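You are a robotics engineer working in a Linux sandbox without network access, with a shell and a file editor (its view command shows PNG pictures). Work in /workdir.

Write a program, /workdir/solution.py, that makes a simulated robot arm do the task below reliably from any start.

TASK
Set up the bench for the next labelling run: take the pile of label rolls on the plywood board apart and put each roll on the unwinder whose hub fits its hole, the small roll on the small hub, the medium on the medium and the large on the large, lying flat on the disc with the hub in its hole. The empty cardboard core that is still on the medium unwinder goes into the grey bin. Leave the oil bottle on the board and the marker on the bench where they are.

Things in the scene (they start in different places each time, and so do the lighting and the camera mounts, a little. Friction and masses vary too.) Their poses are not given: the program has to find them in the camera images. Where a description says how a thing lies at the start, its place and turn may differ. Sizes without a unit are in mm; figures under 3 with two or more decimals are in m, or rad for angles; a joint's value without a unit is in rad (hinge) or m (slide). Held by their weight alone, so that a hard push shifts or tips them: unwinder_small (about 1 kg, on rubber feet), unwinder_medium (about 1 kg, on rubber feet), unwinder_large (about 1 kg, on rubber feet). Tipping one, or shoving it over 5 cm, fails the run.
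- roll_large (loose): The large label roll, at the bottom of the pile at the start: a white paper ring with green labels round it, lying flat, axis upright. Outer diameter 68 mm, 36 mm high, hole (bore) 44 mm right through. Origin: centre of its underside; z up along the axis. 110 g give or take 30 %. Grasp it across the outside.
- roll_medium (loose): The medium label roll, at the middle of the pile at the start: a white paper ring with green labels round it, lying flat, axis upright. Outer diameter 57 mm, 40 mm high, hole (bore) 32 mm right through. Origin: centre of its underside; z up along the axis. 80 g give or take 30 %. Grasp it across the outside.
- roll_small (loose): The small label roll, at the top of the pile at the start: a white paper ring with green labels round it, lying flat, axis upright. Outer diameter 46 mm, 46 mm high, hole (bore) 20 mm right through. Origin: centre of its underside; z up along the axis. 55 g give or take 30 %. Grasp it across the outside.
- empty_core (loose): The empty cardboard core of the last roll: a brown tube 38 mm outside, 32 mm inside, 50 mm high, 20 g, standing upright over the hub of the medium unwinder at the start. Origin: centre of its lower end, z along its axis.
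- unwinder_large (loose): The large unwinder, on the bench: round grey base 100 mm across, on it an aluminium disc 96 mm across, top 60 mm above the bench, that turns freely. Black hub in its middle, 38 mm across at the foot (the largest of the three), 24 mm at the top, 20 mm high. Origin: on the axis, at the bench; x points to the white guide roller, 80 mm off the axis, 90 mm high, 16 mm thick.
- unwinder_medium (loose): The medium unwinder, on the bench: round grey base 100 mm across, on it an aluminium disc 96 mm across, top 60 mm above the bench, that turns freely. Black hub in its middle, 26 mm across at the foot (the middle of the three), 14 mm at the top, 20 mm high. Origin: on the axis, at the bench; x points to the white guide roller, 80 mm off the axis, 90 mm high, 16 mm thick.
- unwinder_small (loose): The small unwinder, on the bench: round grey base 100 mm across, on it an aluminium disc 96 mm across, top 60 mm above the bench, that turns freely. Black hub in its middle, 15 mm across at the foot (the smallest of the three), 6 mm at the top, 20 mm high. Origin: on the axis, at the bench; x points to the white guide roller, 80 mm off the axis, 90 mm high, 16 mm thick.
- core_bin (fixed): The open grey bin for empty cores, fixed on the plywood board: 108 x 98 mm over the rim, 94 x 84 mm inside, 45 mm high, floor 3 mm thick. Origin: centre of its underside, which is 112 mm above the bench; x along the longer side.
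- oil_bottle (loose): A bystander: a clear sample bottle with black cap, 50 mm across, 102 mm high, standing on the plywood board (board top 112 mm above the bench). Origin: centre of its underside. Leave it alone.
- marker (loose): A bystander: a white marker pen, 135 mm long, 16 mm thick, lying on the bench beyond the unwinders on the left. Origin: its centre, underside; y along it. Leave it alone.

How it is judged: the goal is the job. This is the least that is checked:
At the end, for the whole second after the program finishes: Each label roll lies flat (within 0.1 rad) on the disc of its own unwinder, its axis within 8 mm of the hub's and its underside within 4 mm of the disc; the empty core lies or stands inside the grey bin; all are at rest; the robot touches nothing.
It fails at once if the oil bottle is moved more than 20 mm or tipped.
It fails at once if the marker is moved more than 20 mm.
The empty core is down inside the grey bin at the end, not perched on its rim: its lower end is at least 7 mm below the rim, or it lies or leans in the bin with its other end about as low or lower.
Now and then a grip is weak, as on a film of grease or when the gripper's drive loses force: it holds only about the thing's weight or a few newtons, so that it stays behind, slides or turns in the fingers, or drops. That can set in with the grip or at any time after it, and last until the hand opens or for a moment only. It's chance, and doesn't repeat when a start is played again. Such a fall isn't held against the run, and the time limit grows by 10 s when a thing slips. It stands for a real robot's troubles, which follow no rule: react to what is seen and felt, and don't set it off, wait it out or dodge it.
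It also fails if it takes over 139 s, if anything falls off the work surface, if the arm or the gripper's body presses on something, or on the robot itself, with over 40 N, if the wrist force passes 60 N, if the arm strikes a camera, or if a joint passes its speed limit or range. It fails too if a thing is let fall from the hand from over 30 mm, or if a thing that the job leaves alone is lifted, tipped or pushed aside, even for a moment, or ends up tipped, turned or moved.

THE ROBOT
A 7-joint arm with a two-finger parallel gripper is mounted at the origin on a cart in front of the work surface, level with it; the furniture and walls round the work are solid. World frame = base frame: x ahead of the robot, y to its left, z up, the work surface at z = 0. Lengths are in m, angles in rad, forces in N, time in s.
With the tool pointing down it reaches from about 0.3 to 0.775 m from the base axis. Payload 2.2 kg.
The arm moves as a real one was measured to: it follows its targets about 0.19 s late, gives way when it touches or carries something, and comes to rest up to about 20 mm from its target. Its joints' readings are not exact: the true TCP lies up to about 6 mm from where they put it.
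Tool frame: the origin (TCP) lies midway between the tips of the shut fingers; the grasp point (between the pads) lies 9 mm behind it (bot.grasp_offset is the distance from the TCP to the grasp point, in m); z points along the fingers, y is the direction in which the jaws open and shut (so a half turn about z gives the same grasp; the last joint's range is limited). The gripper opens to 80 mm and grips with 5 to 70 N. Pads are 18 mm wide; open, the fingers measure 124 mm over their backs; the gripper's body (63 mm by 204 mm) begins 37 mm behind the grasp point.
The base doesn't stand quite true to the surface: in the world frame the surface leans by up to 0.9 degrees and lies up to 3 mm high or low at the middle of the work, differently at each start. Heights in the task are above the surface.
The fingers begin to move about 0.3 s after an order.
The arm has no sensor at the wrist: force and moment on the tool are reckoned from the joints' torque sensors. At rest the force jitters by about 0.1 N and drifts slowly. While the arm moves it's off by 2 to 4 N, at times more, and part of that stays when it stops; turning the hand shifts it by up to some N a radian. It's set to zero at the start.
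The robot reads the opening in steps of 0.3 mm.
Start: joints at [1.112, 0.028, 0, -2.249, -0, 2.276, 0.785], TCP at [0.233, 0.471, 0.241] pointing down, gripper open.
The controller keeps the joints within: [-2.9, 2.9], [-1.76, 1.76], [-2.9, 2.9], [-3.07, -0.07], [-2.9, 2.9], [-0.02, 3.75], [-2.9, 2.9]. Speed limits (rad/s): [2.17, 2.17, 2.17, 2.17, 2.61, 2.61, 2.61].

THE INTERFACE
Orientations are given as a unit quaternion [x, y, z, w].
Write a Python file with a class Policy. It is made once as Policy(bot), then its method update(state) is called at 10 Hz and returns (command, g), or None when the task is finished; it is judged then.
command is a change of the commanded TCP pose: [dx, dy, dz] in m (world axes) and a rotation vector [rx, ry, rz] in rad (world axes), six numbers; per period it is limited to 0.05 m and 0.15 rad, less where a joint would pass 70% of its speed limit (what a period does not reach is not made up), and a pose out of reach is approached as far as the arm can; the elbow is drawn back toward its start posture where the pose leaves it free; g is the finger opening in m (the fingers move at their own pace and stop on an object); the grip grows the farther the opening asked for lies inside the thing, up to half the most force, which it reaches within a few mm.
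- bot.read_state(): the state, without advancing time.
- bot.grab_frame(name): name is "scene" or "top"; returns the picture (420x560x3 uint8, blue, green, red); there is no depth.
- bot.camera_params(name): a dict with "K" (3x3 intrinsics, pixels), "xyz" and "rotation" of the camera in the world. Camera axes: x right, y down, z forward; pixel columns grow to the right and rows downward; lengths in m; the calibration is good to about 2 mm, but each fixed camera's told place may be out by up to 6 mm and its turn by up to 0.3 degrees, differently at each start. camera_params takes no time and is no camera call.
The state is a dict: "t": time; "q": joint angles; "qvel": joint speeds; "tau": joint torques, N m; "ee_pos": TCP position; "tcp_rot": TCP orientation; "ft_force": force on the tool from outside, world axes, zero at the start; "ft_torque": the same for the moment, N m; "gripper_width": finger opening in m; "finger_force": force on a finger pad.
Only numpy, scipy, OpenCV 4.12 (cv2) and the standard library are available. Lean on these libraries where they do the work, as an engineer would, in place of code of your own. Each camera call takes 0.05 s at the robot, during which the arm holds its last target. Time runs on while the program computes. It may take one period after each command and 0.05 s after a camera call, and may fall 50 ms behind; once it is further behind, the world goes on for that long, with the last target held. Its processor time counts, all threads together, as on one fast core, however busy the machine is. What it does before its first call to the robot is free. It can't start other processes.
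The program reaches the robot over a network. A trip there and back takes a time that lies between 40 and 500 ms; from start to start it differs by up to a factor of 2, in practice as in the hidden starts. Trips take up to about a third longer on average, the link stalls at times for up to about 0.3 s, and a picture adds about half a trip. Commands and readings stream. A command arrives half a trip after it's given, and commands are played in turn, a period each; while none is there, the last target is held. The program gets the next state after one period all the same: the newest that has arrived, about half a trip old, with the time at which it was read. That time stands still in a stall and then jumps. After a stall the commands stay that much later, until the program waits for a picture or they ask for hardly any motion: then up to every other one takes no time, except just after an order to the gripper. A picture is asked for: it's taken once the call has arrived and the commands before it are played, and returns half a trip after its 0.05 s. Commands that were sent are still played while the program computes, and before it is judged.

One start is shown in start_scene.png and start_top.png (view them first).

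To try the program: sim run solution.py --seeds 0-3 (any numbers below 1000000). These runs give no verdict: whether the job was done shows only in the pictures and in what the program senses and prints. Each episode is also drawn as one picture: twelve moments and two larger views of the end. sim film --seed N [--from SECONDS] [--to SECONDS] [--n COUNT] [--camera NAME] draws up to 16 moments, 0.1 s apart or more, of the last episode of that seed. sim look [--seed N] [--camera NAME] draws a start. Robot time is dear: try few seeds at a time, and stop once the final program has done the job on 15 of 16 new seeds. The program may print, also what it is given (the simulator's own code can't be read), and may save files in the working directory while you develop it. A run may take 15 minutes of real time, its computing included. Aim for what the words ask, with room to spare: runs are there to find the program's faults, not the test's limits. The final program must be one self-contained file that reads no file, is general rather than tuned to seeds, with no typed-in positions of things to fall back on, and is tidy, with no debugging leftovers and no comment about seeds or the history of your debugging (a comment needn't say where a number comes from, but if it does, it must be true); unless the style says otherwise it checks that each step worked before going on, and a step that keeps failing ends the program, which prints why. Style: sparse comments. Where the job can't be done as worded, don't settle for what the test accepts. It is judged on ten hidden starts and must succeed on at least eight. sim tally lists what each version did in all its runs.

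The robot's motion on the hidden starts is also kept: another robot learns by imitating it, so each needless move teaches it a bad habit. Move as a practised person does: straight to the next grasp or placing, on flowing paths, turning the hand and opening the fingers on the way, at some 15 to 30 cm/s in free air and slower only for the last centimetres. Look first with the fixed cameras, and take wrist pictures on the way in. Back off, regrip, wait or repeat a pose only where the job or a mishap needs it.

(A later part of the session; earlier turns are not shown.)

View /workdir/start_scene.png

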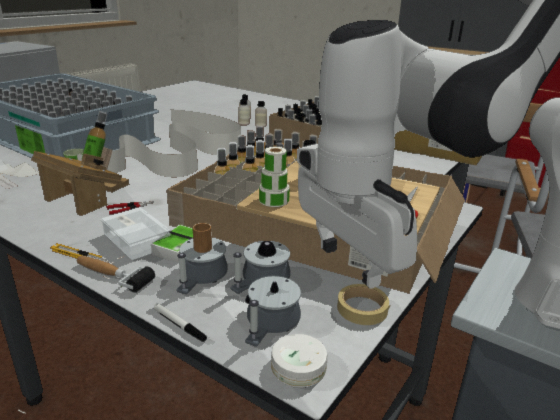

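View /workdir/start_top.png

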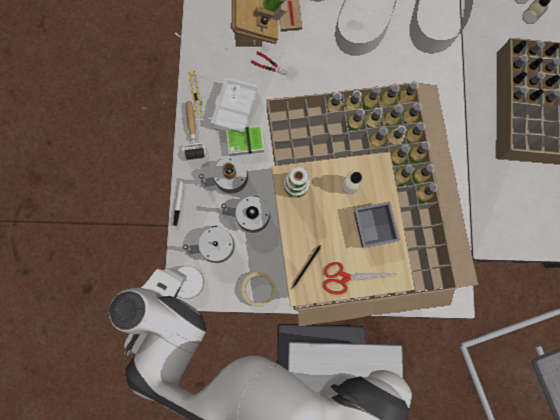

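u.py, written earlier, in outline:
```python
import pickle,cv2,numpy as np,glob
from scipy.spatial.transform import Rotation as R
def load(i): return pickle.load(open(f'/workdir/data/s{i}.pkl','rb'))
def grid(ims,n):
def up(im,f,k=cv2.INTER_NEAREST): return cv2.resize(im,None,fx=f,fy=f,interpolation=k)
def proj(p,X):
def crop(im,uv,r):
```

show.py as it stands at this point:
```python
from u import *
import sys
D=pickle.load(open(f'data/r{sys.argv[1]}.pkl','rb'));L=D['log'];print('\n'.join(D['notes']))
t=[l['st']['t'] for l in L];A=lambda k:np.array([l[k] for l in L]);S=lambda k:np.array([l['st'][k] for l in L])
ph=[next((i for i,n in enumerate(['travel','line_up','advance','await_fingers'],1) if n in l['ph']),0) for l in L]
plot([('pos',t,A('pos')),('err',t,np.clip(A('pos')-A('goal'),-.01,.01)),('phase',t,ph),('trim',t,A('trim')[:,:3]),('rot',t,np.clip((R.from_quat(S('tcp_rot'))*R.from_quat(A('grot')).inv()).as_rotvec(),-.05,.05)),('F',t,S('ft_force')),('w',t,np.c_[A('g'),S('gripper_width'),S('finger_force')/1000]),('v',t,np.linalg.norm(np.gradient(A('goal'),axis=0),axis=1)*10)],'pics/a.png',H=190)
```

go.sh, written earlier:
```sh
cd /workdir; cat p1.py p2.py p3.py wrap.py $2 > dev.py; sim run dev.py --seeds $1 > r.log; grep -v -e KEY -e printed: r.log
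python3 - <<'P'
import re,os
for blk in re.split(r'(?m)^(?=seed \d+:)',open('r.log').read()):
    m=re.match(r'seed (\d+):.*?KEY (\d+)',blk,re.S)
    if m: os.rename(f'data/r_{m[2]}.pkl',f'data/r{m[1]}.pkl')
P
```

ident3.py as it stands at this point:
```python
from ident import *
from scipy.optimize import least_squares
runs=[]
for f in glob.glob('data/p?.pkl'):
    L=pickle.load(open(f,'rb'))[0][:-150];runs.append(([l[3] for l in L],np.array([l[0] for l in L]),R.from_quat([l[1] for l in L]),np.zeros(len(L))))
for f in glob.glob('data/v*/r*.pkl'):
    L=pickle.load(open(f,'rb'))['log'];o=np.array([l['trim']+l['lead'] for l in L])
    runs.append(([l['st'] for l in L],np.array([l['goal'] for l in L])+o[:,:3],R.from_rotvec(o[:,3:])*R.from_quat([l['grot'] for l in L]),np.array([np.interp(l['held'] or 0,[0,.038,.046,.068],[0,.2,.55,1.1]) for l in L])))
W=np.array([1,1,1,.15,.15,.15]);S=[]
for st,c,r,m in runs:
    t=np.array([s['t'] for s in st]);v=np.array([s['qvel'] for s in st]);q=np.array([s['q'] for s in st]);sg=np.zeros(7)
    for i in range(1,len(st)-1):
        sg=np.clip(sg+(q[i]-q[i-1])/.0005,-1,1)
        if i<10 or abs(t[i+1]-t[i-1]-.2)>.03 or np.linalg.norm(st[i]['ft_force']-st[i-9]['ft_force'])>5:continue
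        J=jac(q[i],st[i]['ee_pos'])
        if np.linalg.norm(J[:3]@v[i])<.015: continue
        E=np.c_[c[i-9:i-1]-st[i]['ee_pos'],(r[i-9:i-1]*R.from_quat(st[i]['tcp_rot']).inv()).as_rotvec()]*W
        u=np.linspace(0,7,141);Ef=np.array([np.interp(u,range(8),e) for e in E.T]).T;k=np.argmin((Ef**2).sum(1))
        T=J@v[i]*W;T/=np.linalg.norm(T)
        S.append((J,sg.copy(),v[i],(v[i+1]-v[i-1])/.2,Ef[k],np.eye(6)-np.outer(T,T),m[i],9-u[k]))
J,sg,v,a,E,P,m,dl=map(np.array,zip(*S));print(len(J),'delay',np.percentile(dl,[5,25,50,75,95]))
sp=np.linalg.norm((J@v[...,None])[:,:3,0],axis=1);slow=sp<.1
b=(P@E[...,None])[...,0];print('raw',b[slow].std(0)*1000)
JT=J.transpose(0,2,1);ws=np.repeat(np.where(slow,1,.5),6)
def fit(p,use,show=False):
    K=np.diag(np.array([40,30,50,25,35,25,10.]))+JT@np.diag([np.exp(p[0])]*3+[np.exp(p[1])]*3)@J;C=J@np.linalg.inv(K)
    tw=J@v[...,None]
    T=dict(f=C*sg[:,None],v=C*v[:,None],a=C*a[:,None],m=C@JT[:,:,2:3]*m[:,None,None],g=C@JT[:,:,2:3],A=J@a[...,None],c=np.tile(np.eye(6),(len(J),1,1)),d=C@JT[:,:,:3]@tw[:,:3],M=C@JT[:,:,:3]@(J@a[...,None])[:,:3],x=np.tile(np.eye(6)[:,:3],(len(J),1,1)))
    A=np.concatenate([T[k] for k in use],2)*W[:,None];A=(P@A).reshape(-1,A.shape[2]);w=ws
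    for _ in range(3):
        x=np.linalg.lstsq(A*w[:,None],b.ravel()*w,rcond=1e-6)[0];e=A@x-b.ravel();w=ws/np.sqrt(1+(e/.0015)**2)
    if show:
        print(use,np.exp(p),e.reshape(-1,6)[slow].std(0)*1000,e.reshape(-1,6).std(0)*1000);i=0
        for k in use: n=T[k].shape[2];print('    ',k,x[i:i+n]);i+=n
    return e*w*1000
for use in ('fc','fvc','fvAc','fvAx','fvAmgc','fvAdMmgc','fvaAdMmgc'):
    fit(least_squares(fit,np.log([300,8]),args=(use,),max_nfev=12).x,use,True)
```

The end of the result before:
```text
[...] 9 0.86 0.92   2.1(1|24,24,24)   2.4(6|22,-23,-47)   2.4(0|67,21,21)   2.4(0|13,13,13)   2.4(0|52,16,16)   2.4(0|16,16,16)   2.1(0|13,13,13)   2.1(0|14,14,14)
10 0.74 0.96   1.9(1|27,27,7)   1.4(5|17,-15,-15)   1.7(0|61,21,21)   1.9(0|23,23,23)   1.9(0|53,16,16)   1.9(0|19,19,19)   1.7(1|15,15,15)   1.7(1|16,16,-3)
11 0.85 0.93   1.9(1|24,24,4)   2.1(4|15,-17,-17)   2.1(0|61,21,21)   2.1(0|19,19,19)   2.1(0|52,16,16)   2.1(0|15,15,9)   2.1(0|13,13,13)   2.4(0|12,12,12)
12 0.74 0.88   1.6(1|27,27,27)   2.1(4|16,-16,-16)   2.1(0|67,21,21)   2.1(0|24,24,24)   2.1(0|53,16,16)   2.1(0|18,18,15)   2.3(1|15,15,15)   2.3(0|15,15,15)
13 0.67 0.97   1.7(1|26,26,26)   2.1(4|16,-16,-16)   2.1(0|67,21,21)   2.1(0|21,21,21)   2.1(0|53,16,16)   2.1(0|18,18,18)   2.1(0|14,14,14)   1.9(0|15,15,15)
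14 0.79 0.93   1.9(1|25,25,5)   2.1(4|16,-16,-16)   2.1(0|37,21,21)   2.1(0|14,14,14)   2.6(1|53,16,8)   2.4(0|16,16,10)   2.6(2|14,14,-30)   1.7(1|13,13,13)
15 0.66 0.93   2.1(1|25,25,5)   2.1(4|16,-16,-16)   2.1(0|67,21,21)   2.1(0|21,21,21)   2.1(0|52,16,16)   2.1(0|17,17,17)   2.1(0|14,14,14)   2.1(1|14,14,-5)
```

```bash
cd /workdir; cat > sumr.py <<'E'
from u import *
import sys
o=[]
for i in sys.argv[1:]:
    D=pickle.load(open(f'data/r{i}.pkl','rb'));L=D['log']
    w=[(round(l['st']['t'],1),round(l['st']['finger_force'],1)) for l in L if l['held'] and l['st']['finger_force']<25]
    print('==',i,'weak',w[:1],w[-1:],'lineup',sum('line_up' in l['ph'] for l in L),'look',sum('look_for' in l['ph'] for l in L),'trim',np.abs([l['trim'] for l in L]).max(0))
    for n in D['notes']:
        if any(k in n for k in('placed','early','locate')):print(n)
    print(*D['notes'][-4:],sep='\n')
    t=[p for p in D['pics'] if p['name']=='top'][-1]['im'];s=[p for p in D['pics'] if p['name']=='scene'][-1]['im']
    o.append(up(np.hstack([t[110:320,170:440],s[130:340,150:390]]),1.7,cv2.INTER_CUBIC))
cv2.imwrite('pics/b.png',grid(o,2))
E
bash go.sh 20-27|grep -v drawn; python3 sumr.py {20..27}
```

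View /workdir/pics/b.png

```text
seed 20: ran (38.3 s, 1.44 s of it while the program computed)
  peaks (forces smoothed over 0.04 s; joint_speed as a share of its limit): {'wrist_N': 11.66, 'joint_speed': 0.41}
    Done: each roll is on its unwinder and the core is in the bin.
seed 21: ran (33.43 s, 1.48 s of it while the program computed)
  peaks (forces smoothed over 0.04 s; joint_speed as a share of its limit): {'wrist_N': 7.77, 'joint_speed': 0.36}
    Done: each roll is on its unwinder and the core is in the bin.
seed 22: ran (35.21 s, 1.31 s of it while the program computed)
  peaks (forces smoothed over 0.04 s; joint_speed as a share of its limit): {'wrist_N': 7.42, 'joint_speed': 0.39}
    Done: each roll is on its unwinder and the core is in the bin.
seed 23: ran (36.82 s, 1.4 s of it while the program computed)
  peaks (forces smoothed over 0.04 s; joint_speed as a share of its limit): {'wrist_N': 10.05, 'joint_speed': 0.38}
    Done: each roll is on its unwinder and the core is in the bin.
seed 24: ran (38.06 s, 1.48 s of it while the program computed)
  peaks (forces smoothed over 0.04 s; joint_speed as a share of its limit): {'wrist_N': 7.11, 'joint_speed': 0.39}
    Done: each roll is on its unwinder and the core is in the bin.
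seed 25: ran (34.73 s, 1.5 s of it while the program computed)
  peaks (forces smoothed over 0.04 s; joint_speed as a share of its limit): {'wrist_N': 7.37, 'joint_speed': 0.38}
    Done: each roll is on its unwinder and the core is in the bin.
seed 26: ran (36.17 s, 1.53 s of it while the program computed)
  peaks (forces smoothed over 0.04 s; joint_speed as a share of its limit): {'wrist_N': 7.5, 'joint_speed': 0.43}
    Done: each roll is on its unwinder and the core is in the bin.
seed 27: ran (36.35 s, 1.4 s of it while the program computed)
  peaks (forces smoothed over 0.04 s; joint_speed as a share of its limit): {'wrist_N': 6.47, 'joint_speed': 0.4}
    Done: each roll is on its unwinder and the core is in the bin.
8 run
== 20 weak [] [] lineup 10 look 0 trim [0.0034 0.0039 0.0036 0.0152 0.017  0.0162]
  9.7 placed True [-0.045  0.111  0.134] [-0.923  0.     0.696]
 17.8 placed True [ 1.222 -0.047 -3.458] [-0.467  0.    -1.236]
 27.0 placed True [ 0.39  -0.439 -1.784] [ 0.072  0.    -2.682]
 36.1 placed True [-0.086 -0.461 -1.501] [-0.01   0.    -3.903]
 32.0 pose [0.507 0.323 0.075] [1.92 0.  ] 0.181 [0.015 0.015 0.015]
 36.1 placed True [-0.086 -0.461 -1.501] [-0.01   0.    -3.903]
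      obs top [0.51  0.326 0.364] [ 0.011 -0.129]
 36.2 sight large scene 0.939 [-0.144  0.392  0.   ]
== 21 weak [(5.4, 15.1)] [(21.7, 7.1)] lineup 3 look 0 trim [0.0021 0.0033 0.0024 0.0198 0.0165 0.0131]
  9.1 placed True [-0.543  0.407  2.206] [ 0.453 -0.     1.177]
 17.1 placed True [ 0.596 -0.833 -1.413] [ 0.041  0.    -1.577]
 23.9 placed True [-0.201 -0.219  4.569] [-1.238 -0.    -2.934]
 31.4 placed True [ 0.204 -0.025 -1.85 ] [-0.726  0.    -3.374]
 27.8 pose [0.511 0.371 0.077] [2.094 0.   ] 0.505 [ 0.017  0.017 -0.003]
 31.4 placed True [ 0.204 -0.025 -1.85 ] [-0.726  0.    -3.374]
      obs top [0.516 0.371 0.366] [-0.102 -0.071]
 31.5 sight large scene 0.825 [-0.281  1.856  0.   ]
== 22 weak [(6.4, 11.1)] [(6.4, 11.1)] lineup 4 look 0 trim [0.0019 0.0026 0.0028 0.0081 0.0181 0.0153]
  8.2 placed True [-0.094  0.573  2.694] [0.825 0.    1.553]
 16.1 placed True [ 0.708 -1.322  0.06 ] [ 0.19  0.   -1.81]
 24.6 placed True [ 1.015 -0.212 -0.35 ] [-0.19   0.    -2.549]
 33.2 placed True [ 1.457 -0.778 -0.063] [-0.929  0.    -3.368]
 29.1 pose [0.522 0.389 0.074] [2.269 0.   ] 0.698 [ 0.014  0.014 -0.006]
 33.2 placed True [ 1.457 -0.778 -0.063] [-0.929  0.    -3.368]
      obs top [0.526 0.391 0.365] [ 0.047 -0.097]
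 33.3 sight large scene 0.931 [1.138 1.153 0.   ]
== 23 weak [] [] lineup 3 look 0 trim [0.0028 0.0034 0.0039 0.0149 0.0158 0.022 ]
  9.4 placed True [-0.773  0.778  3.952] [ 0.282  0.    -0.456]
 17.2 placed True [-0.66  -0.665 -2.115] [ 0.053  0.    -3.676]
 25.8 placed True [ 0.684 -0.935 -2.746] [-0.578  0.    -5.013]
 34.9 placed True [ 0.445 -1.307 -1.799] [-0.658  0.    -5.361]
 30.6 pose [0.629 0.338 0.075] [2.443 0.   ] 0.718 [0.015 0.015 0.013]
 34.9 placed True [ 0.445 -1.307 -1.799] [-0.658  0.    -5.361]
      obs top [0.635 0.339 0.364] [0.051 0.025]
 35.0 sight large scene 0.855 [1.5   0.305 0.   ]
== 24 weak [(12.4, 11.1)] [(12.7, 3.5)] lineup 31 look 0 trim [0.0067 0.0061 0.0047 0.0161 0.0213 0.0093]
  8.6 placed True [ 0.222  0.592 -2.313] [-1.184  0.     0.112]
 15.8 placed True [0.127 0.41  2.89 ] [-1.034  0.    -1.797]
 25.1 placed True [ 1.683 -0.111  1.198] [-1.157  0.    -4.438]
 36.1 placed True [ 0.008 -0.46   2.51 ] [ 0.855 -0.    -3.963]
 32.4 pose [0.632 0.322 0.078] [1.92 0.  ] 0.523 [0.018 0.018 0.018]
 36.1 placed True [ 0.008 -0.46   2.51 ] [ 0.855 -0.    -3.963]
      obs top [0.638 0.323 0.371] [-0.066  0.132]
 36.2 sight large scene 0.913 [0.123 0.577 0.   ]
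== 25 weak [(30.5, 15.5)] [(30.5, 15.5)] lineup 11 look 0 trim [0.0043 0.0039 0.0049 0.0148 0.0171 0.0094]
  9.1 placed True [-0.502  0.558  0.077] [-0.412  0.     1.314]
 16.7 placed True [1.9   0.64  0.215] [-0.374  0.    -3.307]
 24.7 placed True [ 0.76  -0.022 -0.826] [-0.646  0.    -4.147]
 32.7 placed True [0.855 0.025 1.658] [-0.577  0.    -4.653]
 28.6 pose [0.628 0.303 0.073] [2.094 0.   ] 0.434 [0.013 0.013 0.007]
 32.7 placed True [0.855 0.025 1.658] [-0.577  0.    -4.653]
      obs top [0.635 0.302 0.366] [-0.029  0.27 ]
 32.8 sight large scene 0.785 [-1.664  3.31   0.   ]
== 26 weak [] [] lineup 6 look 0 trim [0.0034 0.0033 0.0033 0.0148 0.0155 0.0109]
  8.9 placed True [-0.416  1.259 -0.592] [-1.306  0.    -0.167]
 16.9 placed True [ 0.956 -0.357 -0.818] [-0.746  0.    -2.43 ]
 25.5 placed True [ 0.469 -0.641 -0.288] [-0.47   0.    -4.091]
 34.2 placed True [-0.335 -0.214 -0.737] [-0.245  0.    -4.295]
 30.3 pose [0.401 0.265 0.073] [1.745 0.   ] 1.212 [ 0.013  0.013 -0.007]
 34.2 placed True [-0.335 -0.214 -0.737] [-0.245  0.    -4.295]
      obs top [0.405 0.266 0.363] [-0.202 -0.196]
 34.3 sight large scene 0.947 [0.135 0.635 0.   ]
== 27 weak [] [] lineup 8 look 0 trim [0.0037 0.0032 0.0058 0.012  0.0189 0.0092]
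  8.7 placed True [-0.313  0.606 -2.222] [-1.075 -0.    -0.388]
 16.4 placed True [ 1.158  0.05  -0.224] [-0.821  0.    -2.306]
 25.2 placed True [ 0.838 -0.507  0.685] [-1.396 -0.    -4.973]
 34.2 placed True [0.616 0.353 1.135] [-1.56  -0.    -5.803]
 29.6 pose [0.627 0.329 0.076] [2.094 0.   ] 0.913 [0.016 0.016 0.016]
 34.2 placed True [0.616 0.353 1.135] [-1.56  -0.    -5.803]
      obs top [0.634 0.328 0.368] [-0.093  0.205]
 34.3 sight large scene 0.914 [1.925 0.639 0.   ]
```

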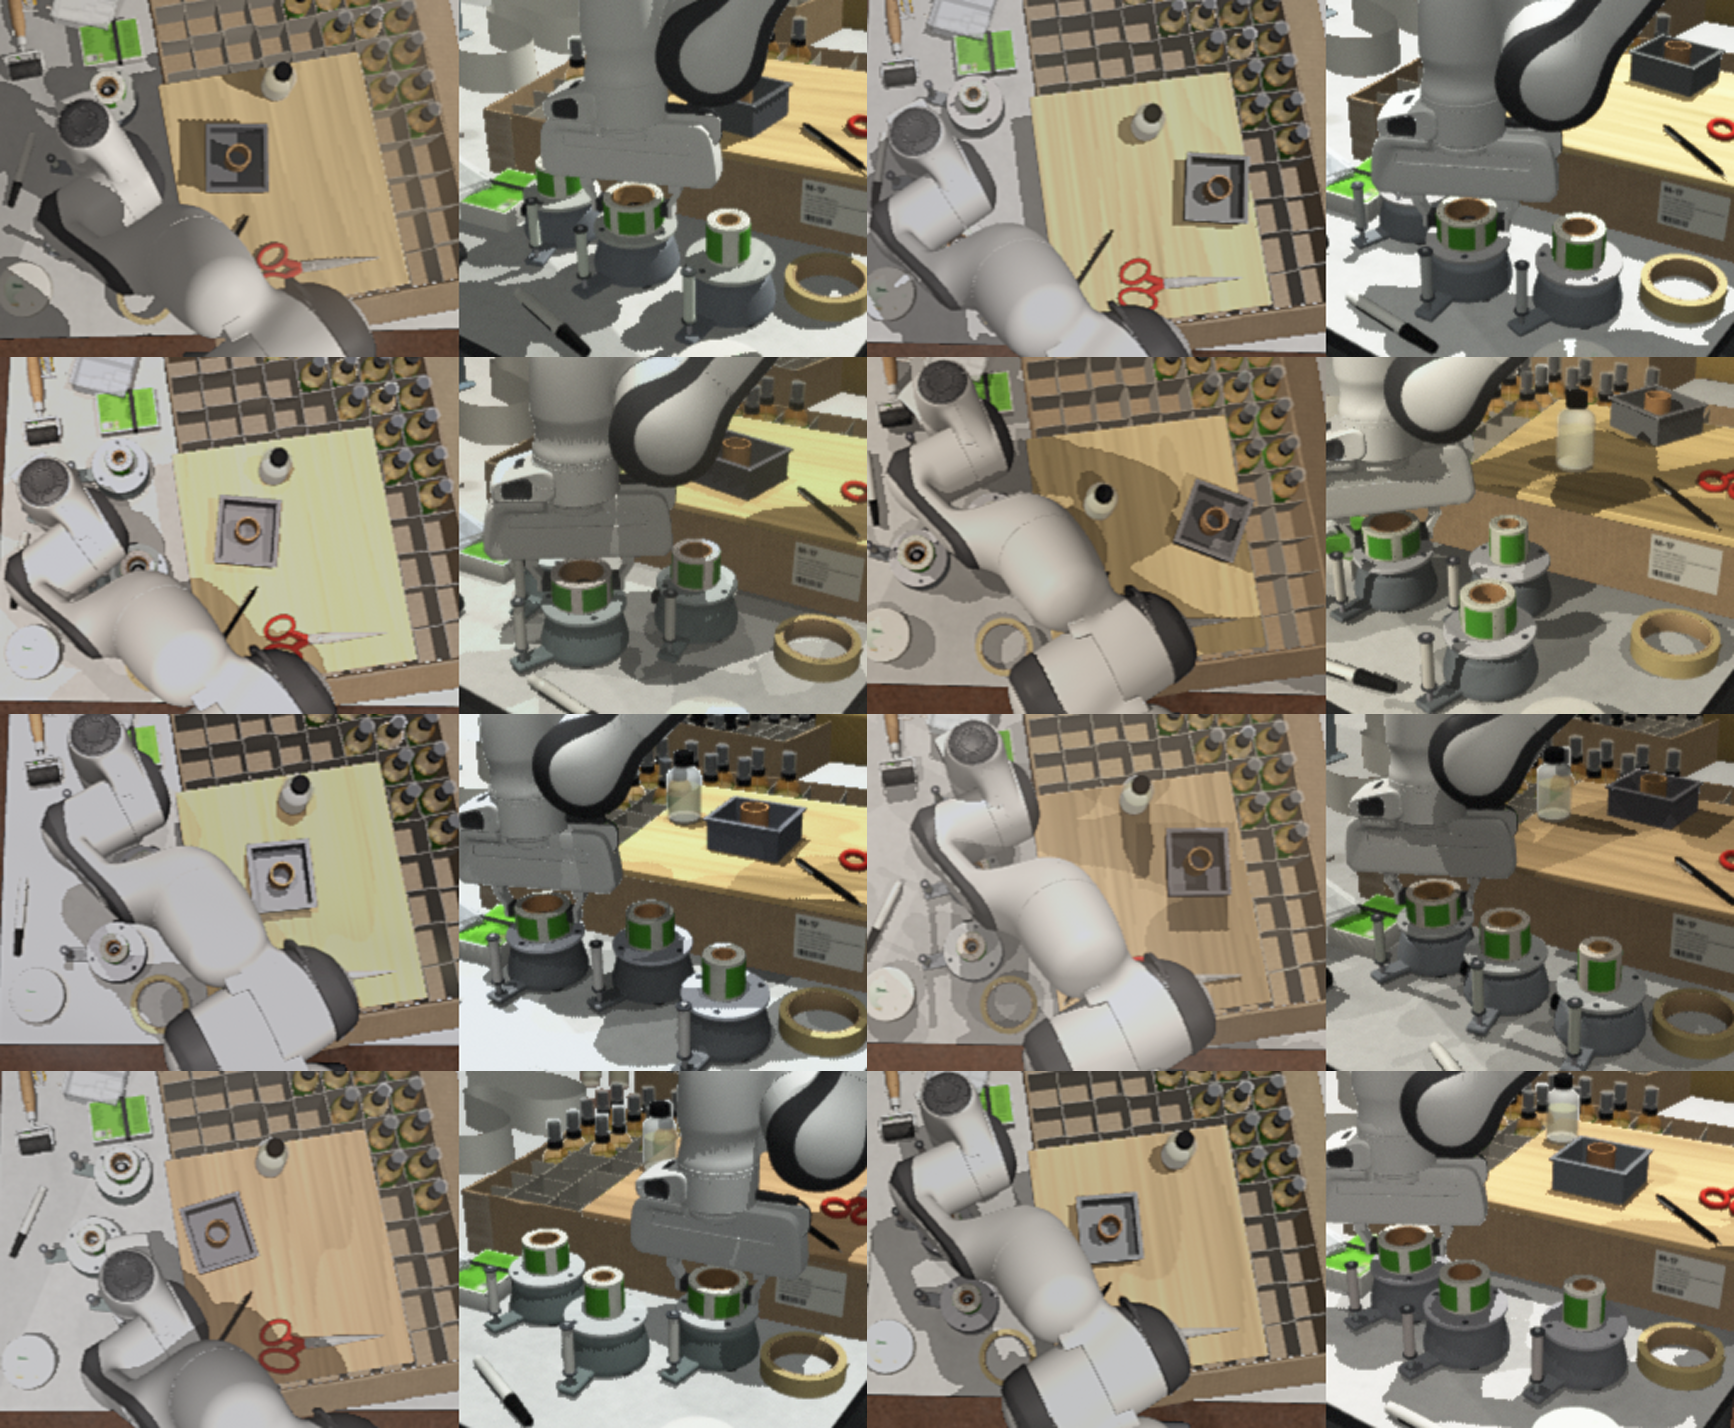

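```bash
cd /workdir; python3 show.py 24 >/dev/null; python3 - <<'E'
from u import *
np.set_printoptions(precision=1)
for sd in range(20,28):
    L=pickle.load(open(f'data/r{sd}.pkl','rb'))['log'];k=0
    for i,l in enumerate(L):
        if 'line_up' in l['ph']: k+=1
        elif k: print(sd,'%.1f'%l['st']['t'],l['ph'][1],k,l['goal']*1000,*[(L[j]['pos']-L[j]['goal'])*1000 for j in range(i-k,i,2)]);k=0
E
```

View /workdir/pics/a.png

```text
20 5.1 pick 1 [634.  307.3  86. ] [-3.2  2.2  8.2]
20 25.3 place 8 [633.3 308.6 100. ] [-5.1 -0.9 34.5] [-5.7  4.8  6. ] [-4.7  2.5 -1. ] [-4.3  1.7 -1.5]
20 30.3 pick 1 [423.5 -17.3 146.9] [10.1 17.5 37. ]
21 15.6 place 2 [637.7 318.7 103.8] [-3.2  1.8 10.4]
21 29.7 place 1 [511.  371.2  98.3] [-3.2  2.  13.3]
22 14.6 place 1 [627.7 312.8 101.5] [-3.9  2.3  7.8]
22 27.8 pick 3 [433.4 -47.9 146.6] [-2.8  1.3 18.3] [-1.9  2.4  5.6]
23 24.6 place 1 [438.4 397.8  97.5] [-3.6  0.2  9.9]
23 33.3 place 2 [629.  338.2  95.7] [-4.5  2.3  7.2]
24 14.8 place 1 [377.7 321.5 104.5] [-4.5  1.2 12.6]
24 23.5 place 7 [505.7 276.1  99.2] [-4.   0.6 23.8] [-5.   1.8  6.5] [-4.   0.3 -0.2] [-3.6 -0.6 -2.2]
24 30.5 pick 20 [531.9 -65.2 145.4] [-1.5  3.7 32. ] [-2.1  1.9 10.1] [-1.8  3.   1.8] [-2.4  3.2 -0.5] [-2.6  2.2 -0.7] [-2.8  0.9 -0.9] [-2.9  0.6 -1. ] [-2.9  0.7 -1.2] [-2.9  1.1 -1.3] [-2.8  1.3 -1.2]
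24 31.5 pick 2 [531.9 -65.2 125.6] [ 3.9 -0.4  8.9]
24 35.2 place 1 [632.5 322.5  98.9] [-3.6  3.1  4.9]
25 15.1 place 3 [381.9 311.5 100.9] [-4.3 -0.8 11.5] [-2.5 -2.5  2.7]
25 23.1 place 3 [508.2 315.2  96.8] [-4.2  1.4  8.7] [-3.7  0.3  0.4]
25 31.1 place 5 [628.1 303.4  93.9] [-5.   2.4  7.7] [-5.   2.2 -2.5] [-3.5  1.4 -2.9]
26 15.4 place 2 [502.3 344.7 100.2] [-4.4  2.5 10.3]
26 24.3 place 4 [631.3 298.5  95.6] [-4.1  2.5  7.2] [-4.   1.9  0.4]
27 15.0 place 2 [383.  315.5 103.5] [-4.2  0.6 16.6]
27 24.0 place 2 [511.7 360.4  98.9] [-5.5  2.5  8.4]
27 32.6 place 4 [627.2 328.6  96.5] [-5.4  4.2  7.2] [-4.3  1.3 -2. ]
```

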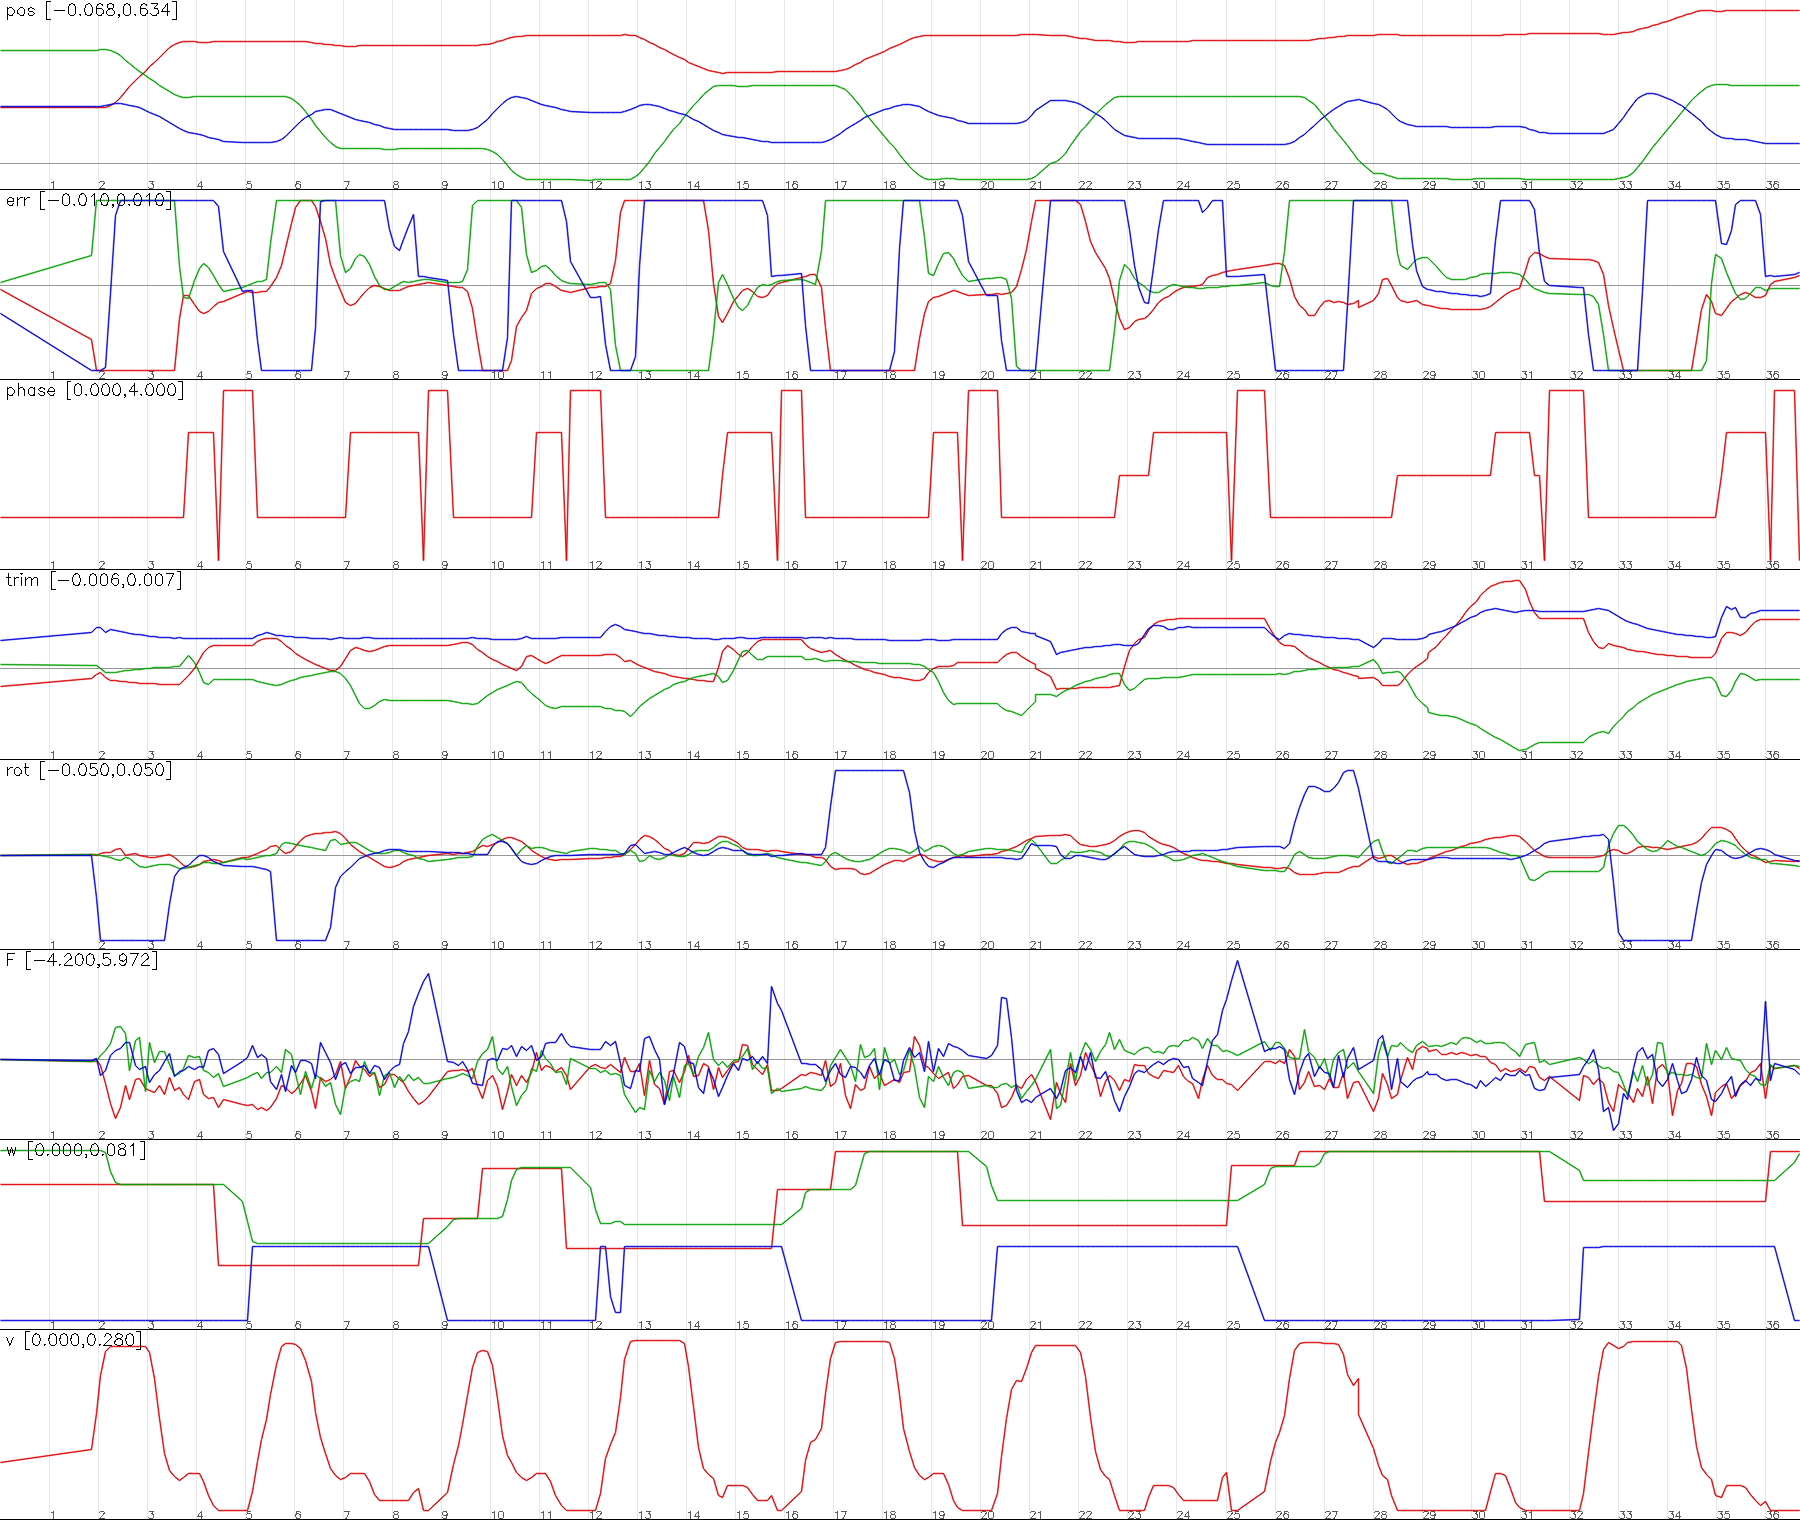

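```bash
cd /workdir; mkdir -p data/v3; cp data/r2[0-7].pkl data/v3; sed -e "s#glob.glob('data/p?.pkl')#[]#; s#data/v\*/#data/v[23]/#; s#for l in L\])+o\[:,:3\]#for l in L])+o[:,:3]-(L[0]['pos']-L[0]['st']['ee_pos'])#; s#for use in (.*#for use in ('fvc','fvmc','fvmgc','fvmgAc'):#" -e "s#^JT=J.trans#slow\&=(J@v[...,None])[:,2,0]<-.02\nJT=J.trans#; s#slow,1,.5#slow,1,.3#" ident3.py > ident4.py; python3 ident4.py
```

```text
2317 delay [3.2  3.7  4.   4.45 5.8 ]
raw [2.8088 1.9398 0.624  1.222  1.0687 1.5117]
fvc [243.7703  13.3952] [1.3721 1.1961 0.3419 0.6839 0.606  0.823 ] [2.1941 1.446  1.591  0.8625 1.159  1.088 ]
     f [-0.4298  0.1912 -0.1671  0.643   0.6715  0.7192  0.3484]
     v [8.0914 5.1767 6.992  4.2648 0.1923 0.7932 0.6279]
     c [-0.      0.0006  0.002  -0.0008 -0.0103 -0.0028]
fvmc [314.1152  15.7759] [1.1615 1.1675 0.2959 0.7027 0.5789 0.809 ] [2.0084 1.3947 1.668  0.8816 1.1844 1.0243]
     f [-0.5127  0.3165 -0.1671  0.6617  0.7033  0.722   0.3761]
     v [ 7.7926  5.4501  6.6302  3.8963 -0.084   0.8702  0.5411]
     m [2.2852]
     c [-0.0006  0.0004  0.0004 -0.0011 -0.009  -0.0026]
fvmgc [300.7595  16.7755] [1.1202 1.2    0.2916 0.7023 0.5451 0.8036] [2.0337 1.4263 1.7134 0.8733 1.0985 1.0099]
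     f [-0.5559  0.2883 -0.1441  0.643   0.711   0.7236  0.3845]
     v [ 7.1975  5.3526  6.6939  3.7707 -0.1028  0.6386  0.5281]
     m [2.1279]
     g [1.9039]
     c [-0.0015  0.0001 -0.0038 -0.0026 -0.0052 -0.0026]
fvmgAc [319.9514  16.1545] [1.0876 0.9509 0.2496 0.6606 0.5352 0.7931] [2.2277 1.3398 1.6919 0.8217 1.095  1.0578]
     f [-0.3777  0.444   0.0729  0.6771  0.656   0.7574  0.3678]
     v [5.9679 4.971  5.108  3.7782 0.4721 0.4505 0.5099]
     m [2.02]
     g [1.9642]
     A [0.0058]
     c [-0.0017  0.     -0.0021 -0.0022 -0.0053 -0.0026]
```

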